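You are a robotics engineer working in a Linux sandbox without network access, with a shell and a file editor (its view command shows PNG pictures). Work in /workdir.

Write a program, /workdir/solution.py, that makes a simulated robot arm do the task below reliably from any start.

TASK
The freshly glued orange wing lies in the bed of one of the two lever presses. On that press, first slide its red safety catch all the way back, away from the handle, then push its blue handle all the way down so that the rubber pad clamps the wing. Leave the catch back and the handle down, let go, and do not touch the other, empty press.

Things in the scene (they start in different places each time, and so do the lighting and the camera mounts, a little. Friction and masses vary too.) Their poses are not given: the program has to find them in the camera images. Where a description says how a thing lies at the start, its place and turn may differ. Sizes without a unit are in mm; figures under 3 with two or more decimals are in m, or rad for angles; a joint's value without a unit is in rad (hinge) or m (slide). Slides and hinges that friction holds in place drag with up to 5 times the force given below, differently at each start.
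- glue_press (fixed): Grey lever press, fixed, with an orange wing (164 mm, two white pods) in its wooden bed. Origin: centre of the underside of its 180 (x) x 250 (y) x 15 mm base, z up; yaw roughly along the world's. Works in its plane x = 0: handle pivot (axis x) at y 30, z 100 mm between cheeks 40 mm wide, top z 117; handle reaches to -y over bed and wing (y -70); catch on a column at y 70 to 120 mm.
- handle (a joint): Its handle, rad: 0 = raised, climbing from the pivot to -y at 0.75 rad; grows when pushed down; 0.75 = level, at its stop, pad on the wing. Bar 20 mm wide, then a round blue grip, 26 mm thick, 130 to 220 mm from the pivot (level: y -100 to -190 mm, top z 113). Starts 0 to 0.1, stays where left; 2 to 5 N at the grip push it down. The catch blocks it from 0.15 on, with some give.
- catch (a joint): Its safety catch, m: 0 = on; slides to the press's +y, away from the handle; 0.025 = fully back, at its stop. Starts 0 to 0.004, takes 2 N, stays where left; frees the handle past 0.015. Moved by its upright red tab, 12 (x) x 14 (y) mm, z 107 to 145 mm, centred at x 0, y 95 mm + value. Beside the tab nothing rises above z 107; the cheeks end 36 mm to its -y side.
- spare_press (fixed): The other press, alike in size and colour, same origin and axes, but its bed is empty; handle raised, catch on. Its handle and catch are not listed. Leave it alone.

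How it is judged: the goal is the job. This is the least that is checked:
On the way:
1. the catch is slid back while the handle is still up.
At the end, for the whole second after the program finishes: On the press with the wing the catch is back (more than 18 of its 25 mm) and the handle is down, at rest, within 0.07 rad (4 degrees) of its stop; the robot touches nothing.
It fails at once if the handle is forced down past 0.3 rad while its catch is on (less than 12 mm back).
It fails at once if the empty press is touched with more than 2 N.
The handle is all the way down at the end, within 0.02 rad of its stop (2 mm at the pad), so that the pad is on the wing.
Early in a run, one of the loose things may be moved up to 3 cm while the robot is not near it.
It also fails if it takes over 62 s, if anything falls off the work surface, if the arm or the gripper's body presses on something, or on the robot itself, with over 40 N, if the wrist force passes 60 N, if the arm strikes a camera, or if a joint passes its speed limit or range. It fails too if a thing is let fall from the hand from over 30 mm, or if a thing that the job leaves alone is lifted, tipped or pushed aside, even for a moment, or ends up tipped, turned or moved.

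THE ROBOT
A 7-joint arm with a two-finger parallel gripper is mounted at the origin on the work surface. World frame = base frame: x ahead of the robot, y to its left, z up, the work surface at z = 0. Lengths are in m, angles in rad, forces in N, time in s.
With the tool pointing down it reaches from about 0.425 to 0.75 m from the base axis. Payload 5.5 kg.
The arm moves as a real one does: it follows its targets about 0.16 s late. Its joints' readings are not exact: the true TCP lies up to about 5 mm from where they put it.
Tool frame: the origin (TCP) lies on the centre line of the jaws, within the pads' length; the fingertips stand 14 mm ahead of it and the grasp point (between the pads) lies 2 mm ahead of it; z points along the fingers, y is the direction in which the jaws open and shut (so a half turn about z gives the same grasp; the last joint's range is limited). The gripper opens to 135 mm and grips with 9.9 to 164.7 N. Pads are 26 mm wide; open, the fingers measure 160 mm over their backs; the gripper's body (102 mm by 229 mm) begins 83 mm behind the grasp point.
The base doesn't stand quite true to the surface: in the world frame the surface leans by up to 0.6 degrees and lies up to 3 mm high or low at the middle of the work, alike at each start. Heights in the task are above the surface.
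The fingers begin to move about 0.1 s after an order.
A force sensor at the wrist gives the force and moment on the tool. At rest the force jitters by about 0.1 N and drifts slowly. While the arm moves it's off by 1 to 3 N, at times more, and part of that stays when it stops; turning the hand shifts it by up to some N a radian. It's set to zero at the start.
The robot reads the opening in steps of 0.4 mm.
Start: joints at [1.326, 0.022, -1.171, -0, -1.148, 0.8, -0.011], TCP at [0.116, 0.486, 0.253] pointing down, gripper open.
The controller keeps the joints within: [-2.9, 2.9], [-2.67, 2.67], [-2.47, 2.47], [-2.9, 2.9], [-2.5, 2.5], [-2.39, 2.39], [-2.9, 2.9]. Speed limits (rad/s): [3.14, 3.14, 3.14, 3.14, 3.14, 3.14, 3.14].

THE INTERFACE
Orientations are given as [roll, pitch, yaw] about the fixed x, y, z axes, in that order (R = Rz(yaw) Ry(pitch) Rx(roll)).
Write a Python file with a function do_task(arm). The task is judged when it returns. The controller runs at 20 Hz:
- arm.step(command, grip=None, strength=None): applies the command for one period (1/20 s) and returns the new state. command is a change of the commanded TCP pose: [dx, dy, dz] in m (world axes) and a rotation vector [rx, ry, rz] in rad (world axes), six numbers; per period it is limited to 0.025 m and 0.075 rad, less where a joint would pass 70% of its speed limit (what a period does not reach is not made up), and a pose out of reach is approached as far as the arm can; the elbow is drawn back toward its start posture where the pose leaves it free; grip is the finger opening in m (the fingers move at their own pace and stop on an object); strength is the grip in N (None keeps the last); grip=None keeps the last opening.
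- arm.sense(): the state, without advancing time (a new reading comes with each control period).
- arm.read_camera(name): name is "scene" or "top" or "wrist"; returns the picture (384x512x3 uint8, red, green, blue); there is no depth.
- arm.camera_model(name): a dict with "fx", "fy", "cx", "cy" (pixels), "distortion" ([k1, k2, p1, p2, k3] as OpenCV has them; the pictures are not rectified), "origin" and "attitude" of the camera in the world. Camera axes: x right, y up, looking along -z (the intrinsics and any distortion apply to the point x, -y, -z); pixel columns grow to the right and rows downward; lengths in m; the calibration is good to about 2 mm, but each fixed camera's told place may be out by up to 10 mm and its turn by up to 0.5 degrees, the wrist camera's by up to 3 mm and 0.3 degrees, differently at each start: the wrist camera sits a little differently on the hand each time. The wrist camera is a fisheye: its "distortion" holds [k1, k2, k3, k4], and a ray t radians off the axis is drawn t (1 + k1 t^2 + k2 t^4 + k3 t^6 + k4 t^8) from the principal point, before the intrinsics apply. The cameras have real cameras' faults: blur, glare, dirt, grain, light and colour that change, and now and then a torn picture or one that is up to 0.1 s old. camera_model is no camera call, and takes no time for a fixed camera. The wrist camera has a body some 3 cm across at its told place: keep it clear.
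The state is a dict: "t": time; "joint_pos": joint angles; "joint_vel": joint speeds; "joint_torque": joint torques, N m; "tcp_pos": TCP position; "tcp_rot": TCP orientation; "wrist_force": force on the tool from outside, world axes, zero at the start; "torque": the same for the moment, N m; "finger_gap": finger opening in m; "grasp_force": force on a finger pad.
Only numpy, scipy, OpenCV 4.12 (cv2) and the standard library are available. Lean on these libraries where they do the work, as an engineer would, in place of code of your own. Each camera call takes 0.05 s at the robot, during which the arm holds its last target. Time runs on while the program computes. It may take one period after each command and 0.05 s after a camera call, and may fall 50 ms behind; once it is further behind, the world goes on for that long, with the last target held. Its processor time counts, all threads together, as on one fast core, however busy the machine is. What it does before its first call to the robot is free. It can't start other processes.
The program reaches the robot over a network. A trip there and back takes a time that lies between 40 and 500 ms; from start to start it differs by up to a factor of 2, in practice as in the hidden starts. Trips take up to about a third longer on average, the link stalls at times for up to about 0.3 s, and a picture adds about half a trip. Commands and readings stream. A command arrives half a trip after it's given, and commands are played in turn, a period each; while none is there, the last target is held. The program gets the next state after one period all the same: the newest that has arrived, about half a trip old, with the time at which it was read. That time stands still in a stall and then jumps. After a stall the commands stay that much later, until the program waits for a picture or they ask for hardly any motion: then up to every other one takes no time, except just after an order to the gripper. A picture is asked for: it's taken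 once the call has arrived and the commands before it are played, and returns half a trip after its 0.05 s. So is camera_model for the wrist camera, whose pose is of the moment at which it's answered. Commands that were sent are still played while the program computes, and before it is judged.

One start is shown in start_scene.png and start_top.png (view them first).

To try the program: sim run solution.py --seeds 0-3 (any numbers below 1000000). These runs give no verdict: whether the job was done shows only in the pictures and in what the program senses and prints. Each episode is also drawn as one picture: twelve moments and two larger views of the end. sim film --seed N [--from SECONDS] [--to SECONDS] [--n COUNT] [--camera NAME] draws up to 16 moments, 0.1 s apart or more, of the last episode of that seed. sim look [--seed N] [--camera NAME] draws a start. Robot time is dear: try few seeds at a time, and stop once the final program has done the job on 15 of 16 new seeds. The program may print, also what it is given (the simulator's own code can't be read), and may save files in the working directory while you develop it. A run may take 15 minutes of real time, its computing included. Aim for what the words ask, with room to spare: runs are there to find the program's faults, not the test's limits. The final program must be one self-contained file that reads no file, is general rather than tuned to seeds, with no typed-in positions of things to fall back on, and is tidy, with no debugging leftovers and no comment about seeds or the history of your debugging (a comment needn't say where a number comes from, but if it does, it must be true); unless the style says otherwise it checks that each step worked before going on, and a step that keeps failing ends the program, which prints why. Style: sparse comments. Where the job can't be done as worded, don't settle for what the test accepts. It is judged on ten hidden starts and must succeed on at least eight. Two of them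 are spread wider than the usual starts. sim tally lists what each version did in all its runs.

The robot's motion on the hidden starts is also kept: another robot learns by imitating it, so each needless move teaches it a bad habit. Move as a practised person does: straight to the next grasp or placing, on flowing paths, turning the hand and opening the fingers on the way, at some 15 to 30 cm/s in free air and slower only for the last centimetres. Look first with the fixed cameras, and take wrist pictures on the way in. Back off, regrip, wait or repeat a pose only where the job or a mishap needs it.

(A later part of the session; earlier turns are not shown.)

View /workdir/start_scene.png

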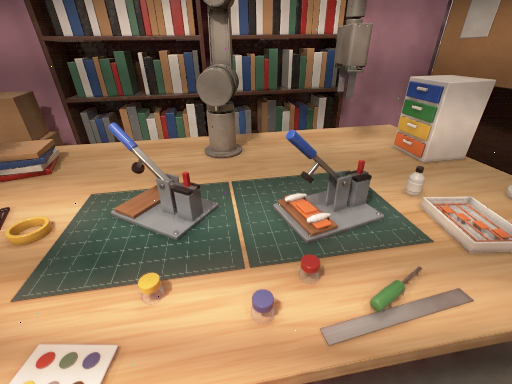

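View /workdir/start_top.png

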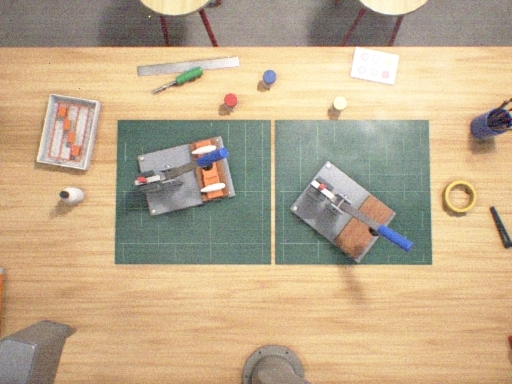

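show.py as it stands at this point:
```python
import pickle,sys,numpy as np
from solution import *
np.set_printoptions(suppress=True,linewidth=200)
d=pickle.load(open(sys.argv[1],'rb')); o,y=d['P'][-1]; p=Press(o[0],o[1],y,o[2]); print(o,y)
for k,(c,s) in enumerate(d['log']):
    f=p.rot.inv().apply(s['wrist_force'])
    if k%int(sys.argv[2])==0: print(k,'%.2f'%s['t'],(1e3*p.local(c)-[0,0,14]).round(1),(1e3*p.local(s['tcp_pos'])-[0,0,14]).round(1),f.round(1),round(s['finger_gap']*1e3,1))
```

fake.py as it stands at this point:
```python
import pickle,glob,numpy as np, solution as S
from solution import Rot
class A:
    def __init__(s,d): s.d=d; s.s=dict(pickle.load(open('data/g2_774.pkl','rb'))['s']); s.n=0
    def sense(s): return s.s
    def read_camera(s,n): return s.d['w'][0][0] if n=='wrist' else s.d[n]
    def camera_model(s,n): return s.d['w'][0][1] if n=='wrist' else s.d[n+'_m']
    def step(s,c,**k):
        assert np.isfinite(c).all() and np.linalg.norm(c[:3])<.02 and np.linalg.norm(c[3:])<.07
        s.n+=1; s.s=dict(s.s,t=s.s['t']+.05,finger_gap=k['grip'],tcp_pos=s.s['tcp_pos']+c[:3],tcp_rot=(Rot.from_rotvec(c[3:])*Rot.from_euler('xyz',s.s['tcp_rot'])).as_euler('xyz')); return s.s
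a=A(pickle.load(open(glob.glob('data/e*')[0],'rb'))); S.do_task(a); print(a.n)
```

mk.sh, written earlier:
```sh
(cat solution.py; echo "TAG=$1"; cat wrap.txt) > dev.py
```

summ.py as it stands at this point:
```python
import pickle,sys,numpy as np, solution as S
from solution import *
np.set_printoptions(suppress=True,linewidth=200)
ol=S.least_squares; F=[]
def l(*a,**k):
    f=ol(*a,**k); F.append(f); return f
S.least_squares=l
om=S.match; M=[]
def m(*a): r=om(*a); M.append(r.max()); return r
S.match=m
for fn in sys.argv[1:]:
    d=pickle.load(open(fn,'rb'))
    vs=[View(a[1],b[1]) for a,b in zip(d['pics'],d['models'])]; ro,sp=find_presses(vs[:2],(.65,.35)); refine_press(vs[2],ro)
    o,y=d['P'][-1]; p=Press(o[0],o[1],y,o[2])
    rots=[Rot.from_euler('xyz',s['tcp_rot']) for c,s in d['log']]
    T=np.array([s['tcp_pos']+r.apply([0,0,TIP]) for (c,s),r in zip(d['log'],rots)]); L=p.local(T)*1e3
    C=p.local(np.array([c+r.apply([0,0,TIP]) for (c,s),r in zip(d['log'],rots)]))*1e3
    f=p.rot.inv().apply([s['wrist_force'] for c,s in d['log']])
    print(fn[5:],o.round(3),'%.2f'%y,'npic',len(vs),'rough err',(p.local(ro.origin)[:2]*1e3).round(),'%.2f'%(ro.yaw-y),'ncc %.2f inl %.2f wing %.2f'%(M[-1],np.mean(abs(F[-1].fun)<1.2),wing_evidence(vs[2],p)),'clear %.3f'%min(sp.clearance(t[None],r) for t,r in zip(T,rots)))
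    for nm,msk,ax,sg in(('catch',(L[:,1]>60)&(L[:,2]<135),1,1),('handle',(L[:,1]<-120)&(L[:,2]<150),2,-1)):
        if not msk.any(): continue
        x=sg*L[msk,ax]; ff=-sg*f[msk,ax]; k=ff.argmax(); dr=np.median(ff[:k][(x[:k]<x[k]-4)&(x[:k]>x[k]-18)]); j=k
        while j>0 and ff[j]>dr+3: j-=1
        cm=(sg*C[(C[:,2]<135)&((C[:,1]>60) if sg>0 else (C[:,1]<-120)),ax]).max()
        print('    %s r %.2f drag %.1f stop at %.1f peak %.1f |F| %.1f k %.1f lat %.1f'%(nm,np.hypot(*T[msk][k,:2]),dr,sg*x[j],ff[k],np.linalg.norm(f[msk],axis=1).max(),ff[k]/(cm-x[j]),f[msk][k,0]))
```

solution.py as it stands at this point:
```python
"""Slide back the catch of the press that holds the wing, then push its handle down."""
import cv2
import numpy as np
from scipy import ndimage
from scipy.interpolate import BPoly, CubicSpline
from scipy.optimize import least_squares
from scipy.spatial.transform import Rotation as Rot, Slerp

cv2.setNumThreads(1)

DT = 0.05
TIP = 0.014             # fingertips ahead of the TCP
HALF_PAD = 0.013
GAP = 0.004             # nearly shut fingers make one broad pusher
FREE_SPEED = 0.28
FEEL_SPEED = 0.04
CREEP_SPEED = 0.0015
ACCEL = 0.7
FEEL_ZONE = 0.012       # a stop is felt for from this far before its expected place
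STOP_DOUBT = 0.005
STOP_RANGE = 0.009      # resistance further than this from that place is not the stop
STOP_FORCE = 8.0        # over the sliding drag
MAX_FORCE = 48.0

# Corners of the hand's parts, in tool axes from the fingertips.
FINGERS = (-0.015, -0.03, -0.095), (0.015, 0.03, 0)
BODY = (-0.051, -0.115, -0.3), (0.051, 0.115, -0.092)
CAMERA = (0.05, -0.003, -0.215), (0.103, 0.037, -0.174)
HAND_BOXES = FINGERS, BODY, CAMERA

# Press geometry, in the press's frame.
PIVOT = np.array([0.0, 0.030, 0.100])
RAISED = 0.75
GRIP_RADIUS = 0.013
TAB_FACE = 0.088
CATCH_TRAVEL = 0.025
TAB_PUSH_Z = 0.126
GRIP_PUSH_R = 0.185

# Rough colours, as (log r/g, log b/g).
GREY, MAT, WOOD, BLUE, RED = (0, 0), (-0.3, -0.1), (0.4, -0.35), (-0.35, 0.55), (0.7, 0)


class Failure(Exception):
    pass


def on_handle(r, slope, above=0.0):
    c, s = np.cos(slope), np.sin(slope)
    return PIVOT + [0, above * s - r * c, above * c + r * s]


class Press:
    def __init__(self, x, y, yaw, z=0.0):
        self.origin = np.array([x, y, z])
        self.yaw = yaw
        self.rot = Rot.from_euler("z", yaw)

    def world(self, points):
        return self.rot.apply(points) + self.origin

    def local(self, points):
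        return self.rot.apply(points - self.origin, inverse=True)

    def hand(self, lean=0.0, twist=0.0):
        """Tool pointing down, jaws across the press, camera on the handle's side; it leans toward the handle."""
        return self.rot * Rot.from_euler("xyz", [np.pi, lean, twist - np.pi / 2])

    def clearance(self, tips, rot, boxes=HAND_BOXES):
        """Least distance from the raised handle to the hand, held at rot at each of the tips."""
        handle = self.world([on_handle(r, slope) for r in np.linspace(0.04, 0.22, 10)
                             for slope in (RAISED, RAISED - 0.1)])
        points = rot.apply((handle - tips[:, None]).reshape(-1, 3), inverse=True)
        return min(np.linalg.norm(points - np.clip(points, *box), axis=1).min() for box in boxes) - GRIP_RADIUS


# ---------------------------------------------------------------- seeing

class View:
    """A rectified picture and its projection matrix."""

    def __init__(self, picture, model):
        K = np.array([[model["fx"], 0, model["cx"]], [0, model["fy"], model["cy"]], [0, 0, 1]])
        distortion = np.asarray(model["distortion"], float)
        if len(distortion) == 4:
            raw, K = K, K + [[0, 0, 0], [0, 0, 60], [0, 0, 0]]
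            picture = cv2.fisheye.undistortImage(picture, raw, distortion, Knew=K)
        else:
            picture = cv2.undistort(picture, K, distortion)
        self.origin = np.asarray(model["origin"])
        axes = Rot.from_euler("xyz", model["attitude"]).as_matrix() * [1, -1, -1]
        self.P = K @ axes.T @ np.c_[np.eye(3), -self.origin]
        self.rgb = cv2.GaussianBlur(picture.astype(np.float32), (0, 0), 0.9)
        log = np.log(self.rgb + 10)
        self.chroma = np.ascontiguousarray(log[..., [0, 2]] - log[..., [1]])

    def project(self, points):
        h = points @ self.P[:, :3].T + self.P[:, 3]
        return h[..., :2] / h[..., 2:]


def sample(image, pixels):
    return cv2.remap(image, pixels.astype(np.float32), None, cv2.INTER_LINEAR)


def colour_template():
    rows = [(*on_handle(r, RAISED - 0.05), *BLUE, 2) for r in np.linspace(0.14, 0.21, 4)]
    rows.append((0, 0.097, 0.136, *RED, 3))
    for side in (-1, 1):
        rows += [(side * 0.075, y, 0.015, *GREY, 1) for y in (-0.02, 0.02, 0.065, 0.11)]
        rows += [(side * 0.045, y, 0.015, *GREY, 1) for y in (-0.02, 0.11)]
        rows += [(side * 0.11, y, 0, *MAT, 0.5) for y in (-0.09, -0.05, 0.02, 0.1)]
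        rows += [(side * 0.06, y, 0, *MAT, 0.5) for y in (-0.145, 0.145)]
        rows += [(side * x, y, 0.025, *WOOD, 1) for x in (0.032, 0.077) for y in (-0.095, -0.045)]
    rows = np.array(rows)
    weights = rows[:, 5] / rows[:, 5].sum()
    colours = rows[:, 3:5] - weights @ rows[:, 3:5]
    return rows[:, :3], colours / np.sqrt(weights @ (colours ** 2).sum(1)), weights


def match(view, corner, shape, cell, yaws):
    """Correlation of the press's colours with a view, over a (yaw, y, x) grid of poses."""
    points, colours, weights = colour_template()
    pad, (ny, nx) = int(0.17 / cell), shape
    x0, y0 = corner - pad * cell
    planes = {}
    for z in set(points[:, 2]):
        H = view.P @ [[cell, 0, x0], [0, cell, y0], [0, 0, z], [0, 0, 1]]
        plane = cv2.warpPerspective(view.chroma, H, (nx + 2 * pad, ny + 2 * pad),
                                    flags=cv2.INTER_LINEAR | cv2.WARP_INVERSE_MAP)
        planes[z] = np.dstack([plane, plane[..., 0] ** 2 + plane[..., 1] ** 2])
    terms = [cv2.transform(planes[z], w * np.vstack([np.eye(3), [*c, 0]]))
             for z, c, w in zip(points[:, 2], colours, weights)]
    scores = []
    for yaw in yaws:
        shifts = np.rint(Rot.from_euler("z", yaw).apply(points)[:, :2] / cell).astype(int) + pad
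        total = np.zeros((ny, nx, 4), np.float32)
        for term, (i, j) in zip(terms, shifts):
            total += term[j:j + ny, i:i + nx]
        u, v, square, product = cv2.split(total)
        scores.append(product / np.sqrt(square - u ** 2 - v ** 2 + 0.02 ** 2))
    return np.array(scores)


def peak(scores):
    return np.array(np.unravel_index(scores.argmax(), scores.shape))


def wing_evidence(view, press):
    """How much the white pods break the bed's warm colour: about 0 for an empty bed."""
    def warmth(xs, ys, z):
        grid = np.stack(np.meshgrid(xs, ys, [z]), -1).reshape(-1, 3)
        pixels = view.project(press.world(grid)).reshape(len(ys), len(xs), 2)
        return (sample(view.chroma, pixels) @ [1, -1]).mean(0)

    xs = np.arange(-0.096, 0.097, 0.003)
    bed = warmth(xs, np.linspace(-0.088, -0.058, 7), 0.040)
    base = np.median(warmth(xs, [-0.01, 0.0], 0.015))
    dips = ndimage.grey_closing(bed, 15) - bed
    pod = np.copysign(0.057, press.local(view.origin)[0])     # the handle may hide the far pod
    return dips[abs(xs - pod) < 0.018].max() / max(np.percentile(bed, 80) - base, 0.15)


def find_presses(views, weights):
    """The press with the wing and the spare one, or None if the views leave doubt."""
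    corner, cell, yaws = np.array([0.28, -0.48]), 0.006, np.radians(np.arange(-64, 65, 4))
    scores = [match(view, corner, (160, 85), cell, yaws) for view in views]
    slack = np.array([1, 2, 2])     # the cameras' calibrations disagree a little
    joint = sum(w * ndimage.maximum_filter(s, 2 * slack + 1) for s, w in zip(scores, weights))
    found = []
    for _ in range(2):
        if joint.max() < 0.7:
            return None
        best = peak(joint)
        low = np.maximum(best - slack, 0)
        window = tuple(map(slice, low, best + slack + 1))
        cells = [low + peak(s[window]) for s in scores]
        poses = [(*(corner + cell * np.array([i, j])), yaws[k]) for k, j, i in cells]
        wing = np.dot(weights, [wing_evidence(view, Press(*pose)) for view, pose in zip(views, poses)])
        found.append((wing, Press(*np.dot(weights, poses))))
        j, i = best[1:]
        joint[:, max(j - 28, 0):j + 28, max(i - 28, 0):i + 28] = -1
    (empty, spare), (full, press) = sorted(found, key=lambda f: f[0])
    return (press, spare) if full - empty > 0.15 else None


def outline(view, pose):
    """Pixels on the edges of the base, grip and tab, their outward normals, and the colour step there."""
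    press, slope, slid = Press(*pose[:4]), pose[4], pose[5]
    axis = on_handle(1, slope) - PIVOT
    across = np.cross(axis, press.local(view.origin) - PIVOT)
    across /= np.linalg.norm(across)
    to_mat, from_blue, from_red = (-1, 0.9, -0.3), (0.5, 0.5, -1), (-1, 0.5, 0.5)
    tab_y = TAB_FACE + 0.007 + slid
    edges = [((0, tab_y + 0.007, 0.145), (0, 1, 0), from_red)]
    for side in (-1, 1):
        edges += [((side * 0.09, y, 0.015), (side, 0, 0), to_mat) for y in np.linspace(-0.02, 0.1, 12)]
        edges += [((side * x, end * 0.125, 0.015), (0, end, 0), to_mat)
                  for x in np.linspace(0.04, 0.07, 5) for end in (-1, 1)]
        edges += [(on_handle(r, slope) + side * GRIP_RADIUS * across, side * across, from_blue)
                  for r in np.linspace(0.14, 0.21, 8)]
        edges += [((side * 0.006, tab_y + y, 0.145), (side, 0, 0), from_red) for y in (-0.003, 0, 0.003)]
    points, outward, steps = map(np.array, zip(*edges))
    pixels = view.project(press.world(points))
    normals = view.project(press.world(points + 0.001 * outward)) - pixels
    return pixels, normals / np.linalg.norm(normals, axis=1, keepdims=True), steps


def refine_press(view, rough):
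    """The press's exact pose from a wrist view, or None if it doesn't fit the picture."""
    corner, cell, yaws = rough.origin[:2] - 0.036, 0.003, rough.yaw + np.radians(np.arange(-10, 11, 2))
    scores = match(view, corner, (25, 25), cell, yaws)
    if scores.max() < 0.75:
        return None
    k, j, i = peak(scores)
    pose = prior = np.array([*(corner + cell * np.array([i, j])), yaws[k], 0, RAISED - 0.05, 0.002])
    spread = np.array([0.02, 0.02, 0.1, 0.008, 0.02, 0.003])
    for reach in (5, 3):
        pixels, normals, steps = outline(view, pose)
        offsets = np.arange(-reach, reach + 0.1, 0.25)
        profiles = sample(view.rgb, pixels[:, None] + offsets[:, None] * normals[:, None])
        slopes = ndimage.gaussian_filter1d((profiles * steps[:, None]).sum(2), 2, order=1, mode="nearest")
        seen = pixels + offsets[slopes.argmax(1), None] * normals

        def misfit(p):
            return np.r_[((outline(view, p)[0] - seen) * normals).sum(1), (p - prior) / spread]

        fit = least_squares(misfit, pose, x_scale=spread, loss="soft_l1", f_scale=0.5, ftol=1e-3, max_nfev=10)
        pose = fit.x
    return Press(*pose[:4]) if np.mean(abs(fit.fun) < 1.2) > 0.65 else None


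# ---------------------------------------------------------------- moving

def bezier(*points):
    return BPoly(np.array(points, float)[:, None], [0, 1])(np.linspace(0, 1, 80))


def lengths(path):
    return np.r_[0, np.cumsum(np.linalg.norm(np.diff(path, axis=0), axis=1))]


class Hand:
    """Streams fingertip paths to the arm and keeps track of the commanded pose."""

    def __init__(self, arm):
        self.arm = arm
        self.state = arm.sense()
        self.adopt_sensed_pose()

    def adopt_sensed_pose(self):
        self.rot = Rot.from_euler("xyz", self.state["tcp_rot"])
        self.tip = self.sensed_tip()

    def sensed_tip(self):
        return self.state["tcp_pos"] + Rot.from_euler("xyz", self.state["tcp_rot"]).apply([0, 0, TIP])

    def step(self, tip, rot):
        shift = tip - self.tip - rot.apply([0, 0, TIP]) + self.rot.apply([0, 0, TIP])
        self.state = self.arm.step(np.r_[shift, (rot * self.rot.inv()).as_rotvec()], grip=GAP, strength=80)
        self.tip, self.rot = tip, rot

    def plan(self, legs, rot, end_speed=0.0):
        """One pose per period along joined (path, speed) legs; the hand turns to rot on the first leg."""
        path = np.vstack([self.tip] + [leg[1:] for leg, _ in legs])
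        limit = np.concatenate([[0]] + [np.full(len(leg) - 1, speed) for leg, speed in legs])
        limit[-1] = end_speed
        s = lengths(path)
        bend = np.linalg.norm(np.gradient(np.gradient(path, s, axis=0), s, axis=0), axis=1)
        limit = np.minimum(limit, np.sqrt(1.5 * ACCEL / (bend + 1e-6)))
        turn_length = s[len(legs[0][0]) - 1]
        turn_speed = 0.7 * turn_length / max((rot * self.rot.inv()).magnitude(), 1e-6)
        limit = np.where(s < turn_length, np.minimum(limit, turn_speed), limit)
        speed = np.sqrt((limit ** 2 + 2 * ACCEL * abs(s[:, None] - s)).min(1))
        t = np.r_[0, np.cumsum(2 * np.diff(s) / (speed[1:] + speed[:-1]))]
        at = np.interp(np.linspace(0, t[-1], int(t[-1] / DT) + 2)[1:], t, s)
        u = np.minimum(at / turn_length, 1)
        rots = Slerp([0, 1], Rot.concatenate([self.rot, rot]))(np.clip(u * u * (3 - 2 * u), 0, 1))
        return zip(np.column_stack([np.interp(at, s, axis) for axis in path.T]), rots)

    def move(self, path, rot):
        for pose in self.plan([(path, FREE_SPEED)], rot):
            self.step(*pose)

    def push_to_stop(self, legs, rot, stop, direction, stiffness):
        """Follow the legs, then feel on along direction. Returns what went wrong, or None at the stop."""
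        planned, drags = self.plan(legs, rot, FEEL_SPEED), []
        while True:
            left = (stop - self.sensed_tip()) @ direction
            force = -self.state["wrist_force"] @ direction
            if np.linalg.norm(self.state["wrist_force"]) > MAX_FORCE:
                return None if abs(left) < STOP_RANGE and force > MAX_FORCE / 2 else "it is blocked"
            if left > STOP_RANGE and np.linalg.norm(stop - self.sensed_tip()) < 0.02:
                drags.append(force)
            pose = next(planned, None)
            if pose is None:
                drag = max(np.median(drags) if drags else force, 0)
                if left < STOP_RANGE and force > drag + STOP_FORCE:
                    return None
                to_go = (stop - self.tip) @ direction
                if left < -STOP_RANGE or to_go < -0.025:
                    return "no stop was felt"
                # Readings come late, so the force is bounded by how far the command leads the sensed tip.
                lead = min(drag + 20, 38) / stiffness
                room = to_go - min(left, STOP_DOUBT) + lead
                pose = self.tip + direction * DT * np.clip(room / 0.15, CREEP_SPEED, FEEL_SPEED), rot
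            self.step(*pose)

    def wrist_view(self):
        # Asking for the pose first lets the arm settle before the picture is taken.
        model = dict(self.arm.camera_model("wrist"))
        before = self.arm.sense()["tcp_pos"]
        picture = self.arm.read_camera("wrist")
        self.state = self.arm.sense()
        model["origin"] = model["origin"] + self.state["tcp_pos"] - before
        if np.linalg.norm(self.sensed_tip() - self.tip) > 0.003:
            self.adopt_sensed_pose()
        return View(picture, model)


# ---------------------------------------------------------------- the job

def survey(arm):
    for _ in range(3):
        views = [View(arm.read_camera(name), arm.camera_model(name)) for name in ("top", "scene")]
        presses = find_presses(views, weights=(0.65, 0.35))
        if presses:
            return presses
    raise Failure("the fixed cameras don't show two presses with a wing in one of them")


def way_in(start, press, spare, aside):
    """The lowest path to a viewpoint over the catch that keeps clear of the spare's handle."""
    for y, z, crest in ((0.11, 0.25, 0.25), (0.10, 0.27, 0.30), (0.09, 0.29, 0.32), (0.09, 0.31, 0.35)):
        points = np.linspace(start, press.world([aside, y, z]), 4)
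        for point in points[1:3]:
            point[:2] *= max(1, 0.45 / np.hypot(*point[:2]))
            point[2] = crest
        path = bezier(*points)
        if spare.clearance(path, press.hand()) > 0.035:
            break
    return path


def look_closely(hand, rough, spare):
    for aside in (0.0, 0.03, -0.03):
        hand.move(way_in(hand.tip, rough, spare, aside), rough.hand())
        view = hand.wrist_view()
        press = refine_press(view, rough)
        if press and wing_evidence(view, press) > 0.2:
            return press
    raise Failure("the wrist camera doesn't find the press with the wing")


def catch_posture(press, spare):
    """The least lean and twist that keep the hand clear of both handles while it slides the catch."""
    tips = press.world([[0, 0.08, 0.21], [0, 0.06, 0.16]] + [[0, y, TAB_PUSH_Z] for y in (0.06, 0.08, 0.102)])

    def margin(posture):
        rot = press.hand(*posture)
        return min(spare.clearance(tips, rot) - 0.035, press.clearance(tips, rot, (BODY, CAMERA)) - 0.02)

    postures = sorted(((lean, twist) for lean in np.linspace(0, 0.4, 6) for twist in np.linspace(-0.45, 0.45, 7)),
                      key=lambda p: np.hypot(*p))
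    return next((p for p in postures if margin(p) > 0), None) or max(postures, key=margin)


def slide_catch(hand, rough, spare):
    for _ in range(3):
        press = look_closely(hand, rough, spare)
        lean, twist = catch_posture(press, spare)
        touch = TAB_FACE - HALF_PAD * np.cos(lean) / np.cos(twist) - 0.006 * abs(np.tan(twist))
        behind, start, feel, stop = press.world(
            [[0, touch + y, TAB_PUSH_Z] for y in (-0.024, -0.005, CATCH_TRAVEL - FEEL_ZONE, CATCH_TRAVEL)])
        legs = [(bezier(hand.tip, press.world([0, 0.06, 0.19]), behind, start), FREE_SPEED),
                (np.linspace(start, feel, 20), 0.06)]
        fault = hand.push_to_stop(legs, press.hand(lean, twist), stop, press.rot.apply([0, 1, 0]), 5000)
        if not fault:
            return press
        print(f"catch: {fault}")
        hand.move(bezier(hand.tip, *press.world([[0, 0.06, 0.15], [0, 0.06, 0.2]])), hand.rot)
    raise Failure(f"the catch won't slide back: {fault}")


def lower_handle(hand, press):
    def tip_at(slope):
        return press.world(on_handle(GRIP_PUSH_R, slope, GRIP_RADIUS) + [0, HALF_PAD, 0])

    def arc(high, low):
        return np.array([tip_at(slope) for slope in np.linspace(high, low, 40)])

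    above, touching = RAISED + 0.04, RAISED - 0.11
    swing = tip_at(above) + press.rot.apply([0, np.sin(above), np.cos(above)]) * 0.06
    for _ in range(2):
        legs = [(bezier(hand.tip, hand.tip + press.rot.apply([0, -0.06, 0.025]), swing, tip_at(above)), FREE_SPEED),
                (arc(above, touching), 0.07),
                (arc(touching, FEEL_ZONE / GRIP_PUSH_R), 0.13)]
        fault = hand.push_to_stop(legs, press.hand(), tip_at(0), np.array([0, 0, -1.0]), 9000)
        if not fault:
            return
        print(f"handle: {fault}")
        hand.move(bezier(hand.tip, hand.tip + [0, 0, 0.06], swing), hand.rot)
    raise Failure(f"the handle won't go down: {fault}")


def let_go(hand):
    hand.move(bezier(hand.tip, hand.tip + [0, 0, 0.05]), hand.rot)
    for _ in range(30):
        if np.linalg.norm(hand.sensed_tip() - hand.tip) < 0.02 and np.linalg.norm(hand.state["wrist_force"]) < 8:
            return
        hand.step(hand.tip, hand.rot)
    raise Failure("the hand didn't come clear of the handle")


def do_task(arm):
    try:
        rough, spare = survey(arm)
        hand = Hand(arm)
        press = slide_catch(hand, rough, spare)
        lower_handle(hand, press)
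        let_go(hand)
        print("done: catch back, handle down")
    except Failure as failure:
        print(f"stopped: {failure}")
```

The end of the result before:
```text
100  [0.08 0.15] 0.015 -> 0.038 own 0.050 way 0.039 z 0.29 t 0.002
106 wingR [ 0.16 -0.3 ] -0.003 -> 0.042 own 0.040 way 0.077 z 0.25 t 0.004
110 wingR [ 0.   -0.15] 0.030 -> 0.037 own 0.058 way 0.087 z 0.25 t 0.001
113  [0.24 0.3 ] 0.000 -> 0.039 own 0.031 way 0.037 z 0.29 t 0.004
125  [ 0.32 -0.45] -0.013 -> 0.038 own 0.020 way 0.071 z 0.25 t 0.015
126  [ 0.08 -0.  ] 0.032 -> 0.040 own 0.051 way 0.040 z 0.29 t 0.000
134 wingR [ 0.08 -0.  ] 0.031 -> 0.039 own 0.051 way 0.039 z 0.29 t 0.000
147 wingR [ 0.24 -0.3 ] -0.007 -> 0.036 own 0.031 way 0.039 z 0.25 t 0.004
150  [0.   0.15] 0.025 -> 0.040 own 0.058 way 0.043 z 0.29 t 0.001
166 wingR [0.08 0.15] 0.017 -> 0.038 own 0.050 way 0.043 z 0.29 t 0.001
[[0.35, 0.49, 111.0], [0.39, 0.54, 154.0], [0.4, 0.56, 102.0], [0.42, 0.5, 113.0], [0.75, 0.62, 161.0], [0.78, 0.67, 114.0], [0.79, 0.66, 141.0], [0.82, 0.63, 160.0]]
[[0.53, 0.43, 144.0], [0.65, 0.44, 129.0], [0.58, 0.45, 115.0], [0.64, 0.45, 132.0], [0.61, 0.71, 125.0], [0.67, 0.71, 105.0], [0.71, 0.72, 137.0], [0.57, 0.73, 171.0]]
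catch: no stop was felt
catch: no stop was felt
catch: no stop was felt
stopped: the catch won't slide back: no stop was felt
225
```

```bash
cd /workdir; sh mk.sh 2; sim run dev.py --seeds 111,147,160; python summ.py data/r2_*
```

```text
seed 111: ran (12.9 s, 0.17 s of it while the program computed)
  peaks (forces smoothed over 0.04 s; joint_speed as a share of its limit): {'wrist_N': 27.18, 'joint_speed': 0.22}
  printed:
    done: catch back, handle down
    data/r2_6095.pkl
seed 147: ran (16.61 s, 0.17 s of it while the program computed)
  peaks (forces smoothed over 0.04 s; joint_speed as a share of its limit): {'wrist_N': 38.51, 'joint_speed': 0.33}
  printed:
    done: catch back, handle down
    data/r2_6569.pkl
seed 160: ran (16.12 s, 0.12 s of it while the program computed)
  peaks (forces smoothed over 0.04 s; joint_speed as a share of its limit): {'wrist_N': 29.63, 'joint_speed': 0.39}
  printed:
    done: catch back, handle down
    data/r2_0438.pkl
seed 111 drawn, picture: /workdir/pics/film_12_111.png
seed 147 drawn, picture: /workdir/pics/film_12_147.png
seed 160 drawn, picture: /workdir/pics/film_12_160.png
3 run
r2_0438.pkl [ 0.621 -0.33  -0.003] 0.35 npic 3 rough err [-4. -3.] -0.05 ncc 0.97 inl 0.88 wing 1.07 clear 0.053
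    catch r 0.63 drag 8.6 stop at 104.0 peak 24.1 |F| 31.1 k 4.2 lat -9.4
    handle r 0.81 drag 5.1 stop at 112.5 peak 22.9 |F| 22.9 k 7.6 lat -0.7
r2_6095.pkl [ 0.394  0.148 -0.007] -0.28 npic 3 rough err [-9.  0.] -0.03 ncc 0.94 inl 0.89 wing 0.93 clear 0.277
    catch r 0.49 drag 3.4 stop at 101.9 peak 24.5 |F| 28.1 k 5.8 lat 12.6
    handle r 0.36 drag 3.9 stop at 114.8 peak 21.0 |F| 22.1 k 7.9 lat -5.8
r2_6569.pkl [ 0.583 -0.139 -0.011] 0.45 npic 3 rough err [-3.  0.] -0.05 ncc 0.99 inl 0.97 wing 0.93 clear 0.042
    catch r 0.54 drag 4.9 stop at 100.7 peak 16.4 |F| 19.2 k 2.6 lat -6.8
    handle r 0.70 drag 3.6 stop at 121.2 peak 37.4 |F| 39.0 k 6.4 lat -3.1
```

```bash
cd /workdir; python show.py data/r2_0438.pkl 3 | tail -n +22;  python show.py data/r2_6569.pkl 3 | tail -n 32
cat > t6.py <<'E'
import pickle,sys,numpy as np, solution as S
from solution import *
np.set_printoptions(suppress=True,linewidth=200)
ol=S.least_squares; F=[]
def l(*a,**k):
    f=ol(*a,**k); F.append(f); return f
S.least_squares=l
ims=[]
for fn in sys.argv[1:]:
    d=pickle.load(open(fn,'rb'))
    vs=[View(a[1],b[1]) for a,b in zip(d['pics'],d['models'])]; ro,sp=find_presses(vs[:2],(.65,.35)); refine_press(vs[2],ro)
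    print(fn,F[-1].x.round(4))
    px=outline(vs[2],F[-1].x)[0]
    im=cv2.resize(vs[2].rgb[10:290,180:320].astype('u1'),None,fx=3.5,fy=3.5,interpolation=cv2.INTER_CUBIC)
    for q in px: cv2.circle(im,tuple(((q-[180,10]+.5)*3.5-.5).round().astype(int)),1,(255,255,0),-1)
    ims.append(im)
cv2.imwrite('m.png',np.hstack(ims)[...,::-1])
E
python t6.py data/r[12]*
```

View /workdir/m.png

View /workdir/pics/film_12_147.png

```text
60 3.85 [ -8.9 175.  253.3] [-24.7 288.9 254.4] [ 0.7  0.4 -1.5] 4.0
63 3.97 [ -3.3 137.5 253.3] [-20.5 256.7 254.6] [-1.  -0.4 -0.7] 4.0
66 4.12 [  0.1 115.7 253.3] [-14.7 213.1 255. ] [-1.1  0.2  2.1] 4.0
69 4.29 [  1.5 106.8 253.3] [ -8.2 167.8 255.3] [-2.2 -0.1  1.1] 4.0
72 5.03 [  1.4 102.5 247.4] [  1.4 107.  254. ] [-0.4  0.5  0.2] 4.0
75 5.22 [  1.   90.8 229.2] [  1.4 106.8 253.9] [-0.5  0.6  0.1] 4.0
78 5.36 [  0.5  74.4 197.4] [  1.3 105.8 253.3] [-0.1  0.8  0.7] 4.0
81 5.54 [  0.2  62.5 160.4] [  0.4  98.3 244.1] [-1.5 -0.3  1.5] 4.0
84 5.69 [  0.   61.8 134.1] [  0.8  83.9 218.5] [-0.8 -0.7  1.7] 4.0
87 5.80 [  0.  71. 126.] [  0.8  73.4 193.3] [-1.  -1.3  0.4] 4.0
90 5.99 [  0.   79.7 126. ] [ -0.   62.9 150.8] [-0.4 -0.7 -2.5] 4.0
93 6.12 [  0.  88. 126.] [ -1.5  64.1 129.6] [-0.4  0.3 -1.9] 4.0
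96 6.25 [  0.  94. 126.] [ -1.2  69.2 123.2] [-0.7 -0.   0.5] 4.0
99 6.42 [  0.   97.5 126. ] [ -0.2  80.4 125.2] [-4.5 -8.6 -7.1] 4.0
102 6.58 [  0.   99.8 126. ] [ -0.1  87.8 125.2] [-4.6 -8.6 -6.9] 4.0
105 6.73 [  0.  100.4 126. ] [ -0.1  92.7 125.2] [-4.6 -8.7 -6.9] 4.0
108 6.88 [  0.  100.7 126. ] [ -0.1  95.3 125.2] [-4.  -8.7 -7.3] 4.0
111 7.04 [  0.  101.6 126. ] [ -0.1  97.5 125.2] [-3.9 -8.5 -7.6] 4.0
114 7.17 [  0.  103.1 126. ] [ -0.   98.4 125.2] [-3.9 -8.6 -7.3] 4.0
117 7.34 [  0. 104. 126.] [ -0.   99.1 125.2] [-4.3 -8.5 -7.5] 4.0
120 7.49 [  0.  104.7 126. ] [ -0.  100.3 125.2] [-4.  -8.9 -7.5] 4.0
123 7.61 [  0.  105.9 126. ] [ -0.  101.2 125.2] [-3.9 -8.7 -7.6] 4.0
126 7.78 [  0.  106.9 126. ] [ -0.  102.1 125.2] [-3.9 -9.3 -7.2] 4.0
129 7.92 [  0.  107.7 126. ] [ -0.  102.9 125.2] [-3.8 -8.8 -7.1] 4.0
132 8.07 [  0.  108.7 126. ] [  0.  103.9 125.2] [-4.  -8.9 -7.5] 4.0
135 8.22 [  0.  109.4 126. ] [  0.1 104.1 125.3] [ -6.1 -14.   -8.8] 4.0
138 8.39 [  0.  109.8 126. ] [  0.1 104.3 125.3] [ -7.5 -18.2  -9.5] 4.0
141 8.53 [  0.  102.8 129.3] [  0.2 104.5 125.3] [ -8.7 -21.4 -10.5] 4.0
144 8.57 [  0.   83.4 141.9] [  0.2 104.5 125.4] [ -8.7 -22.6 -10.7] 4.0
147 8.82 [  0.   54.5 166.3] [  0.2 104.6 125.4] [ -9.3 -24.1 -11.5] 4.0
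150 8.98 [  0.   24.2 194.8] [  0.3 104.5 125.6] [-11.1 -20.8 -20.2] 4.0
153 9.14 [  0.   -6.8 222.5] [  1.5  98.9 134.5] [-2.5  0.8 -1. ] 4.0
156 9.28 [  0.  -40.5 244.6] [  2.6  78.3 150.5] [0.4 1.4 1.2] 4.0
159 9.40 [  0.  -68.3 247. ] [  3.2  56.  169.9] [ 0.4  1.6 -0.2] 4.0
162 9.55 [  0.  -80.4 238.5] [  3.7  25.5 198. ] [-1.4  1.6  0.2] 4.0
165 9.73 [  0.  -87.9 231.4] [  4.5 -13.9 231.1] [-1.1  0.9 -0.2] 4.0
168 9.89 [  0.  -95.1 223.8] [  4.8 -47.8 247.6] [ 1.5 -0.1  2. ] 4.0
171 10.03 [   0.  -103.6  213.5] [  4.2 -67.6 245.6] [-0.6 -0.5  0.5] 4.0
174 10.18 [   0.  -114.6  197.7] [  3.7 -79.4 238.3] [-1.4  0.7 -0.8] 4.0
177 10.32 [   0.  -123.9  180.8] [  2.4 -87.6 231.2] [-1.4  1.3  0.7] 4.0
180 10.45 [   0.  -131.4  163. ] [  1.7 -94.  224.6] [0.9 4.8 3.9] 4.0
183 10.64 [   0.  -137.   144.5] [   1.4 -106.9  208.7] [3.6 4.3 4.7] 4.0
186 10.78 [   0.  -140.4  127.8] [   1.3 -116.4  194.1] [4.2 4.3 2.2] 4.0
189 10.91 [   0.  -140.8  121. ] [   0.4 -122.6  183.5] [3.5 3.3 4.9] 4.0
192 11.08 [   0.  -140.8  117. ] [   0.2 -131.8  161.8] [1.4 3.6 5.2] 4.0
195 11.24 [   0.  -140.8  115.8] [   0.7 -138.3  140.6] [-3.1  4.7  3.6] 4.0
198 11.36 [   0.  -140.8  115.4] [   0.7 -140.8  128.3] [-1.9  0.3  4.6] 4.0
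201 11.43 [   0.  -140.8  115.2] [   0.7 -141.4  122.2] [-2.1 -0.7  5.1] 4.0
204 11.66 [   0.  -140.8  112.7] [   0.1 -140.9  113.5] [-0.3 -2.5  3.5] 4.0
207 11.84 [   0.  -140.8  111.3] [  -0.6 -139.8  113.9] [-0.4  0.5  0.2] 4.0
210 11.98 [   0.  -140.8  111.1] [  -0.5 -140.   114.2] [-0.7  0.6  0.2] 4.0
213 12.12 [   0.  -140.8  110.9] [  -0.3 -140.2  114.2] [-1.   0.5 -0.2] 4.0
216 12.28 [   0.  -140.8  110.7] [   0.2 -140.9  113.5] [-0.6  0.1  4.1] 4.0
219 12.43 [   0.  -140.8  110.4] [   0.2 -141.   112.9] [-0.7  0.5  5. ] 4.0
222 12.58 [   0.  -140.8  110.1] [   0.2 -141.   112.6] [-0.8  0.3  6.2] 4.0
225 12.74 [   0.  -140.8  109.8] [   0.2 -141.   112.4] [-0.8  0.4 10.3] 4.0
228 12.86 [   0.  -140.8  109.6] [   0.2 -141.   112.3] [-0.8  0.4 12.9] 4.0
231 13.03 [   0.  -140.8  112.9] [   0.2 -141.   112.1] [-0.6  0.6 16.6] 4.0
234 13.18 [   0.  -140.8  130.2] [   0.2 -141.   111.9] [-0.8  0.8 19.6] 4.0
237 13.34 [   0.  -140.8  152.1] [   0.2 -141.   111.8] [-0.9  0.9 22.1] 4.0
240 13.49 [   0.  -140.8  159.5] [   0.2 -141.   111.8] [-1.1  1.2 19.2] 4.0
243 13.64 [   0.  -140.8  159.5] [   0.1 -140.8  120.9] [ 0.3  1.1 -0.3] 4.0
246 13.79 [   0.  -140.8  159.5] [   0.1 -140.8  141.3] [ 0.7  0.3 -0.3] 4.0
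162 9.74 [ -1.9 101.9 125.3] [ -1.9  97.  124.9] [ -3.6 -11.   -4.4] 4.0
165 9.84 [ -1.9 102.1 125.3] [ -1.9  97.  124.9] [ -3.9 -11.   -4.4] 4.0
168 10.00 [ -1.9 102.3 125.3] [ -1.9  97.  124.9] [ -3.5 -11.5  -4.5] 4.0
171 10.00 [ -1.9 102.6 125.3] [ -1.9  97.  124.9] [ -3.5 -11.5  -4.5] 4.0
174 10.33 [ -1.9 102.8 125.3] [ -1.9  97.1 124.9] [ -3.7 -12.4  -4.7] 4.0
177 10.48 [ -1.9 103.  125.3] [ -1.9  97.1 124.9] [ -4.5 -13.5  -4.5] 4.0
180 10.60 [ -1.9  96.1 128.6] [ -1.7  97.2 124.9] [ -5.9 -15.4  -4.6] 4.0
183 10.78 [ -1.8  77.  141.2] [ -1.7  97.3 124.9] [ -6.7 -16.3  -4.9] 4.0
186 10.94 [ -1.4  49.  165.9] [ -1.7  97.3 124.9] [ -6.7 -16.4  -5. ] 4.0
189 11.07 [ -0.8  20.  194.8] [  0.3  94.3 130.1] [ 0.4  1.9 -1. ] 4.0
192 11.24 [ -0.3  -9.6 222.9] [  3.1  78.8 147.9] [ 1.6  1.1 -0.9] 4.0
195 11.39 [ -0.1 -42.  245. ] [  1.9  48.4 172.2] [-0.7 -1.  -1.2] 4.0
198 11.54 [ -0.  -68.8 246.8] [  1.9  19.  199.9] [0.4 0.1 1.4] 4.0
201 11.68 [ -0.  -80.5 238.3] [  2.2  -9.9 225.4] [-0.2  1.4  1.3] 4.0
204 11.84 [ -0.  -88.1 231.2] [  2.7 -42.8 244.8] [-0.1 -0.1  1.3] 4.0
207 11.99 [ -0.  -95.2 223.7] [  4.5 -63.7 244.9] [-0.1  0.5  0.2] 4.0
210 12.14 [  -0.  -103.8  213.3] [  2.5 -77.3 237.9] [-0.2  0.7 -0.4] 4.0
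213 12.28 [  -0.  -114.8  197.5] [  1.8 -85.2 231.1] [2.3 6.9 1.7] 4.0
216 12.44 [  -0.  -124.   180.6] [  1.  -92.4 223.3] [4.9 5.4 1.9] 4.0
219 12.59 [  -0.  -131.5  162.9] [   0.  -100.7  213.6] [3.8 7.4 2. ] 4.0
222 12.73 [  -0.  -137.   144.5] [   0.2 -110.9  201.3] [-0.1  6.3  2. ] 4.0
225 12.88 [  -0.  -140.4  127.8] [   0.4 -120.3  184.7] [-1.4  6.4  2.9] 4.0
228 13.03 [  -0.  -140.8  121. ] [   0.4 -127.8  167.1] [-0.4  7.3  4.4] 4.0
231 13.18 [  -0.  -140.8  117. ] [   0.5 -133.6  149.7] [-0.1  5.   2.6] 4.0
234 13.28 [  -0.  -140.8  115.9] [   0.5 -136.9  141.4] [-1.2  4.4  4.6] 4.0
237 13.49 [  -0.  -140.8  115.5] [   0.4 -140.   125.5] [-0.3  4.1  3.6] 4.0
240 13.63 [  -0.  -140.8  115.3] [   0.4 -140.5  120.2] [-0.4  6.5 18.7] 4.0
243 13.79 [  -0.  -140.8  122.7] [   0.6 -140.6  119.5] [-2.2  9.4 32.4] 4.0
246 13.94 [  -0.  -140.8  144.6] [   0.6 -140.7  119.3] [-3.1 10.7 37.4] 4.0
249 14.09 [  -0.  -140.8  162. ] [   0.6 -140.7  119.3] [-3.1 10.8 37.1] 4.0
252 14.22 [  -0.  -140.8  165.3] [   1.8 -142.5  123.9] [ 0.2  0.2 -2.2] 4.0
255 14.39 [  -0.  -140.8  165.3] [   1.6 -142.4  148.2] [-0.2  0.1  0.9] 4.0
data/r1_2774.pkl [ 0.4197  0.2172 -0.3435 -0.0062  0.632   0.0014]
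data/r2_0438.pkl [ 0.6138 -0.3166  0.3486 -0.0074  0.6889  0.0012]
data/r2_6095.pkl [ 0.3847  0.154  -0.2771 -0.0066  0.6833  0.0043]
data/r2_6569.pkl [ 0.5756 -0.1286  0.4489 -0.0104  0.6836  0.0016]
```

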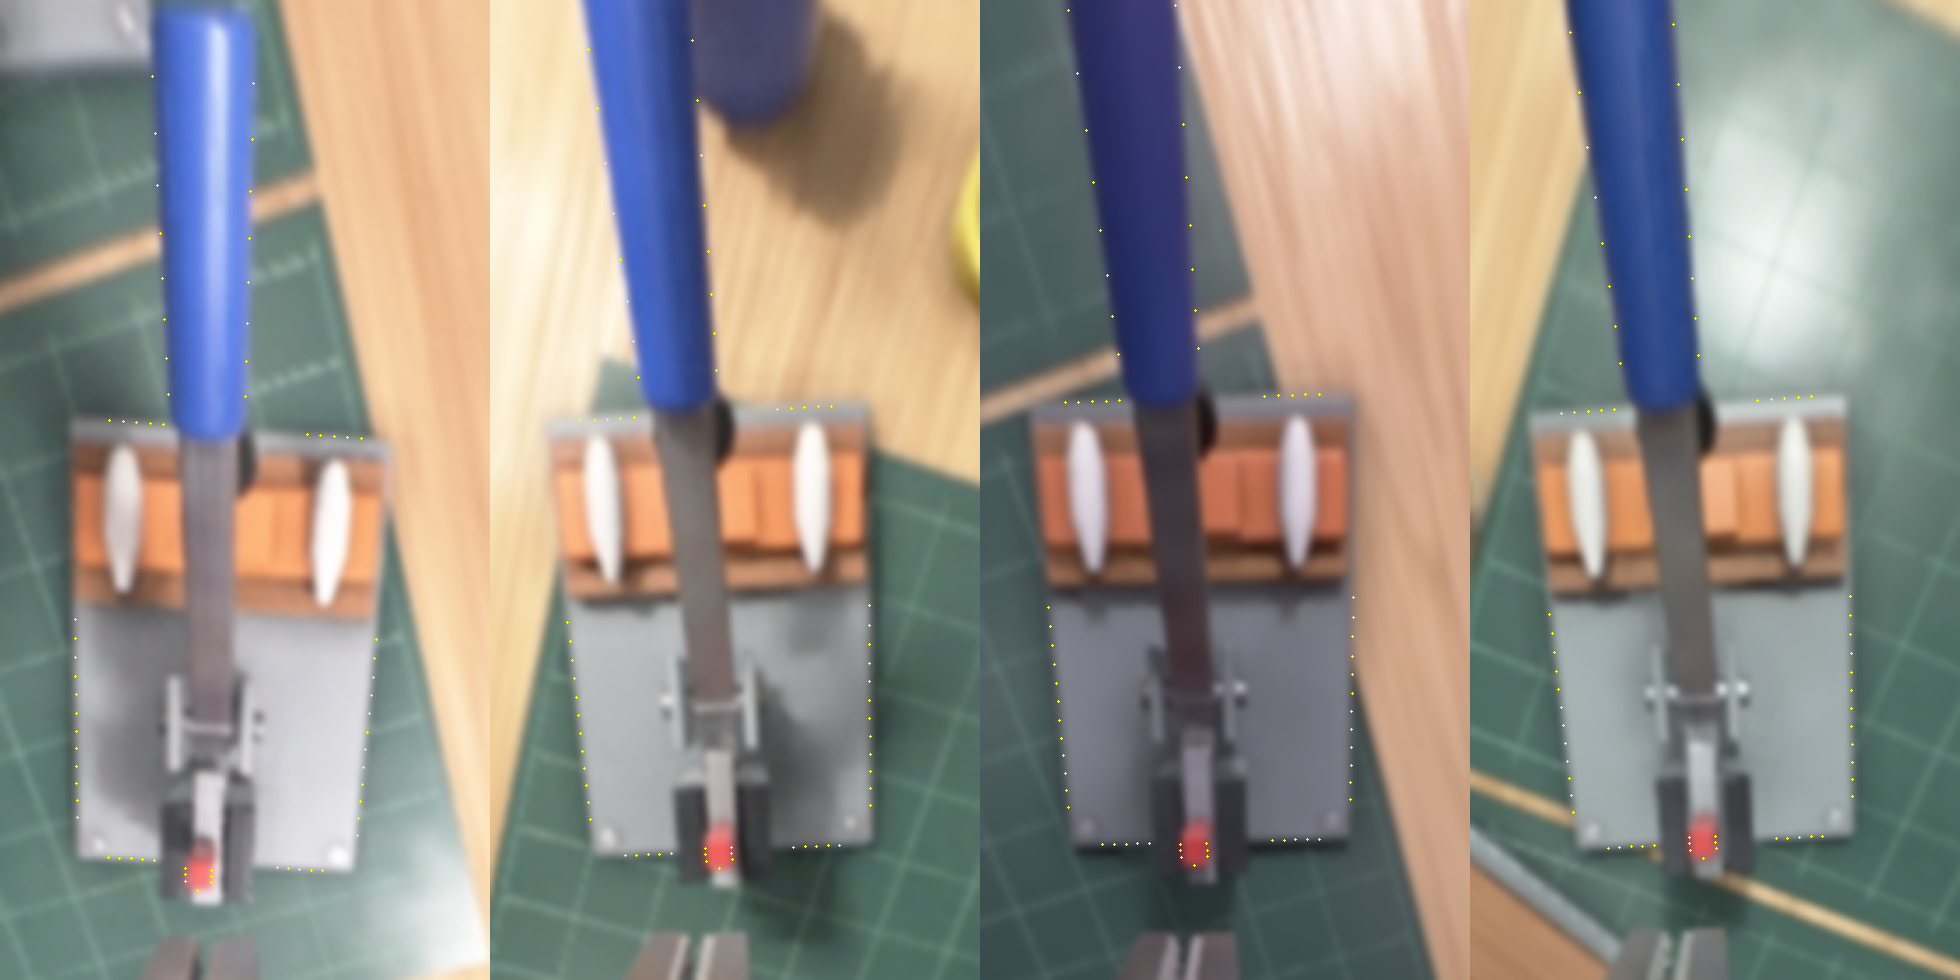

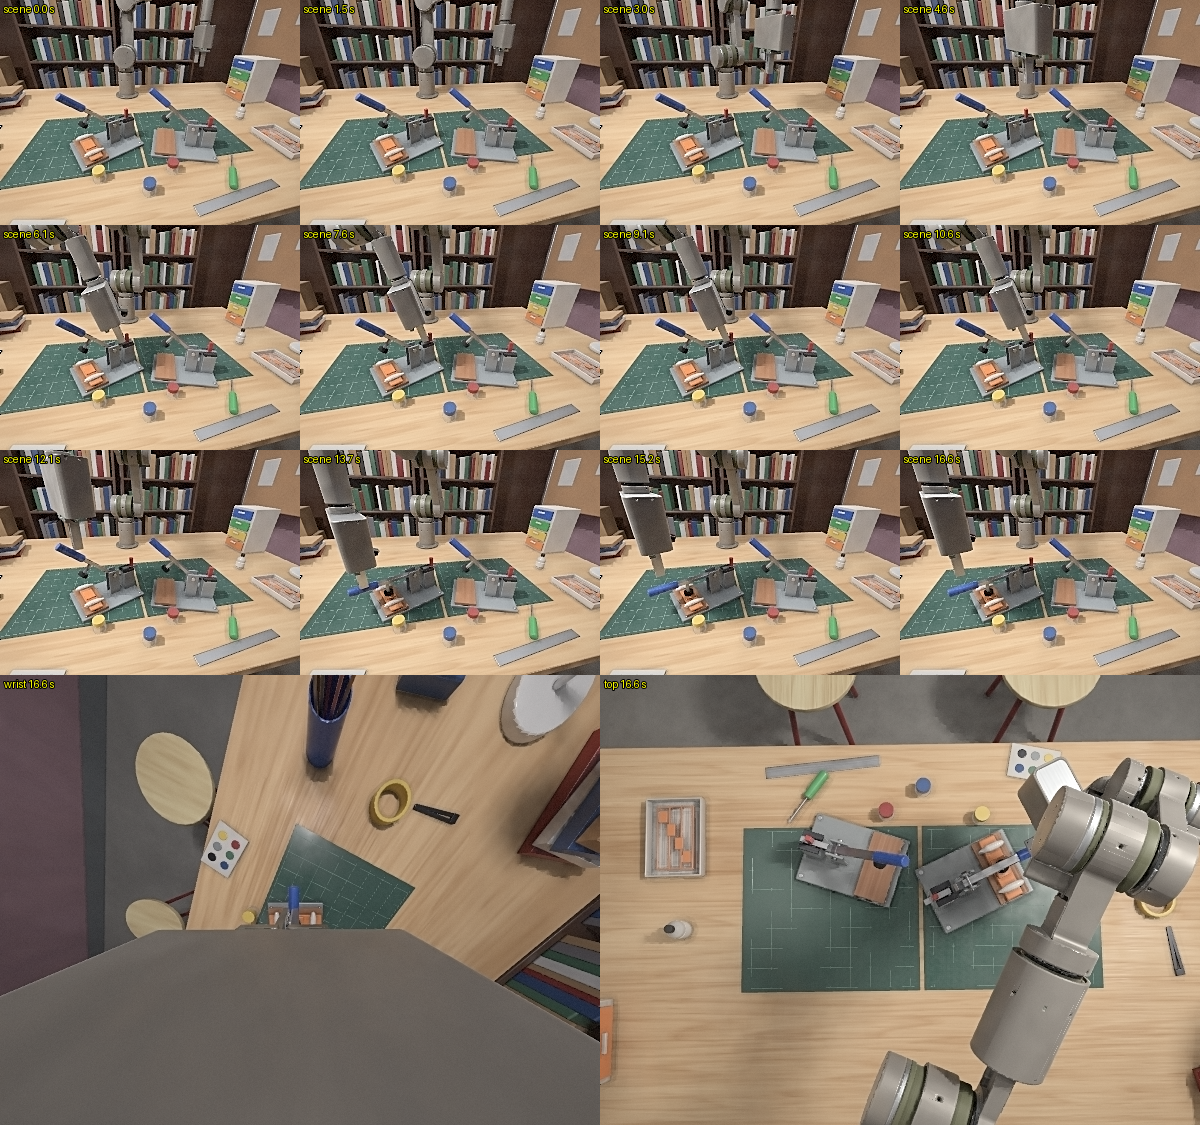

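```bash
cd /workdir; python - <<'E'
s=open('solution.py').read()
a=s.index('    def push_to_stop'); b=s.index('# ---------------------------------------------------------------- the job')
s=s[:a]+'''    def hold(self, periods):
        for _ in range(periods):
            self.step(self.tip, self.rot)

    def push_to_stop(self, legs, rot, stop, direction, stiffness, rise):
        """Follow the legs, then feel on until the force rises and the tip stays. Returns the fault, if any."""
        planned = self.plan(legs, rot, FEEL_SPEED)
        felt = {}
        while True:
            offset = stop - self.sensed_tip()
            left, force = offset @ direction, -self.state["wrist_force"] @ direction
            near = abs(left) < STOP_RANGE and np.linalg.norm(offset) < 2 * STOP_RANGE
            if np.linalg.norm(self.state["wrist_force"]) > MAX_FORCE and force > MAX_FORCE / 2:
                return None if near else "it is blocked"
            if np.linalg.norm(offset) < 0.018:
                felt[self.state["t"]] = left, force
            pose = next(planned, None)
            if pose is None:
                drag = np.percentile([f for at, f in felt.values() if at > left + 0.002] or [0], 75)
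                least_here = min((f for at, f in felt.values() if at < left + 0.0012), default=force)
                if near and force > drag + rise and force > least_here + 0.7 * rise:
                    return None
                to_go = (stop - self.tip) @ direction
                if left < -STOP_RANGE or to_go < -0.025:
                    return "no stop was felt"
                # Readings come late, so the force is bounded by how far the command leads the sensed tip.
                lead = min(drag + 25, 34) / stiffness
                room = to_go - min(left, STOP_DOUBT) + lead
                speed = np.clip(room / 0.15, CREEP_RATE / stiffness, FEEL_SPEED)
                pose = self.tip + direction * speed * DT, rot
            self.step(*pose)

    def wrist_view(self):
        self.hold(5)        # the arm lags its commands
        picture = self.arm.read_camera("wrist")
        self.state = self.arm.sense()
        if np.linalg.norm(self.sensed_tip() - self.tip) > 0.01:
            raise Failure("the arm didn't reach its viewpoint")
        rot = Rot.from_euler("xyz", self.state["tcp_rot"])
        return View(picture, dict(self.camera, origin=self.state["tcp_pos"] + rot.apply(self.camera_offset),
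                                  attitude=(rot * self.camera_turn).as_euler("xyz")))


'''+s[b:]
s=s.replace('''        if np.linalg.norm(self.sensed_tip() - self.tip) > 0.01:
            raise Failure("the arm didn't reach its viewpoint")
''','')
s=s.replace('''        self.state = arm.sense()
        self.adopt_sensed_pose()

    def adopt_sensed_pose(self):
''','''        self.camera = arm.camera_model("wrist")
        self.state = arm.sense()
''').replace('''        self.tip = self.sensed_tip()
''','''        self.tip = self.sensed_tip()
        self.camera_offset = self.rot.apply(self.camera["origin"] - self.state["tcp_pos"], inverse=True)
        self.camera_turn = self.rot.inv() * Rot.from_euler("xyz", self.camera["attitude"])
''')
s=s.replace("CREEP_SPEED = 0.0015\n","CREEP_RATE = 13.0       # N/s, the slowest that a push builds up\n")
s=s.replace("FEEL_ZONE = 0.012 ","FEEL_ZONE = 0.014 ").replace("STOP_DOUBT = 0.005","STOP_DOUBT = 0.006      # it may come this early without the force passing its bound").replace("STOP_RANGE = 0.009","STOP_RANGE = 0.010").replace("MAX_FORCE = 48","MAX_FORCE = 45")
s=s.replace("press.rot.apply([0, 1, 0]), 5000)","press.rot.apply([0, 1, 0]),\n                                  stiffness=5000, rise=5)").replace("-1.0]), 9000)","-1.0]), stiffness=9000, rise=8)")
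s=s.replace('''    return Press(*pose[:4]) if np.mean(abs(fit.fun) < 1.2) > 0.65 else None''','''    if np.mean(abs(fit.fun) < 1.2) < 0.6:
        return None
    # One view tells the height about as well as the nominal surface does: average the two.
    return Press(*pose[:3], pose[3] / 2)''').replace("ftol=1e-3, max_nfev=10","ftol=1e-4, max_nfev=25")
open('solution.py','w').write(s)
w=open('wrap.txt').read()
w=w.replace("p = _ref(v, r)","p = _ref(v, r); _V.append(dict(v.__dict__))").replace("_P = []","_P = []; _V = []").replace("P=_P","P=_P, V=_V")
open('wrap.txt','w').write(w)
w=open('summ.py').read()
w=w.replace("; ro,sp=","""[:2]
    for q in d['V']: v=View.__new__(View); v.__dict__=q; vs.append(v)
    ro,sp=""").replace("lat %.1f'%(","lat %.1f dur %.1f'%(").replace("f[msk][k,0]))","f[msk][k,0],msk.sum()*.05))")
open('summ.py','w').write(w)
E
python fake.py; sh mk.sh 3; sim run dev.py --seeds 8,9,11,106,141; python summ.py data/r3_*
```

```text
stopped: the wrist camera doesn't find the press with the wing
72
seed 8: ran (12.96 s, 0.18 s of it while the program computed)
  peaks (forces smoothed over 0.04 s; joint_speed as a share of its limit): {'wrist_N': 31.77, 'joint_speed': 0.35}
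  printed:
    done: catch back, handle down
    data/r3_9957.pkl
seed 9: ran (14.0 s, 0.18 s of it while the program computed)
  peaks (forces smoothed over 0.04 s; joint_speed as a share of its limit): {'wrist_N': 31.94, 'joint_speed': 0.33}
  printed:
    done: catch back, handle down
    data/r3_3797.pkl
seed 11: ran (12.48 s, 0.12 s of it while the program computed)
  peaks (forces smoothed over 0.04 s; joint_speed as a share of its limit): {'wrist_N': 29.19, 'joint_speed': 0.21}
  printed:
    done: catch back, handle down
    data/r3_9164.pkl
seed 106: ran (14.34 s, 0.12 s of it while the program computed)
  peaks (forces smoothed over 0.04 s; joint_speed as a share of its limit): {'wrist_N': 23.68, 'joint_speed': 0.32}
  printed:
    done: catch back, handle down
    data/r3_9946.pkl
seed 141: ran (19.42 s, 0.13 s of it while the program computed)
  peaks (forces smoothed over 0.04 s; joint_speed as a share of its limit): {'wrist_N': 27.41, 'joint_speed': 0.27}
  printed:
    done: catch back, handle down
    data/r3_1911.pkl
seed 8 drawn, picture: /workdir/pics/film_17_8.png
seed 9 drawn, picture: /workdir/pics/film_17_9.png
seed 11 drawn, picture: /workdir/pics/film_17_11.png
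seed 106 drawn, picture: /workdir/pics/film_17_106.png
seed 141 drawn, picture: /workdir/pics/film_17_141.png
5 run
r3_1911.pkl [ 0.601 -0.318 -0.003] -0.02 npic 3 rough err [ 5. -2.] 0.02 ncc 0.97 inl 0.99 wing 0.94 clear 0.052
    catch r 0.64 drag 7.1 stop at 98.2 peak 27.1 |F| 27.7 k 4.7 lat -5.8 dur 1.7
    handle r 0.76 drag 4.9 stop at 111.5 peak 15.2 |F| 16.4 k 2.8 lat -5.8 dur 7.9
r3_3797.pkl [ 0.454 -0.123 -0.003] 0.28 npic 3 rough err [12.  6.] 0.02 ncc 0.97 inl 0.97 wing 0.81 clear 0.097
    catch r 0.43 drag 8.0 stop at 103.5 peak 30.3 |F| 31.9 k 5.4 lat -8.8 dur 2.1
    handle r 0.56 drag 4.0 stop at 111.8 peak 23.5 |F| 23.6 k 7.3 lat -1.0 dur 2.8
r3_9164.pkl [ 0.472  0.118 -0.004] -0.25 npic 3 rough err [-1. -1.] -0.01 ncc 0.98 inl 0.97 wing 0.84 clear 0.219
    catch r 0.54 drag 2.3 stop at 99.4 peak 27.7 |F| 30.4 k 5.6 lat 11.6 dur 1.6
    handle r 0.44 drag 5.0 stop at 113.2 peak 26.0 |F| 27.5 k 8.0 lat -6.2 dur 2.4
r3_9946.pkl [ 0.522 -0.227 -0.003] 0.36 npic 3 rough err [-5.  1.] -0.01 ncc 0.99 inl 1.00 wing 0.90 clear 0.033
    catch r 0.50 drag 2.9 stop at 104.1 peak 19.8 |F| 23.7 k 4.1 lat -11.8 dur 2.0
    handle r 0.68 drag 4.6 stop at 111.8 peak 22.2 |F| 22.4 k 6.7 lat -3.5 dur 2.8
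r3_9957.pkl [ 0.397  0.202 -0.004] 0.14 npic 3 rough err [5. 1.] 0.03 ncc 0.95 inl 0.82 wing 0.80 clear 0.328
    catch r 0.49 drag 5.3 stop at 102.6 peak 32.0 |F| 33.3 k 5.6 lat 7.7 dur 1.9
    handle r 0.42 drag 4.5 stop at 112.5 peak 22.2 |F| 22.4 k 6.9 lat -3.4 dur 2.8
```

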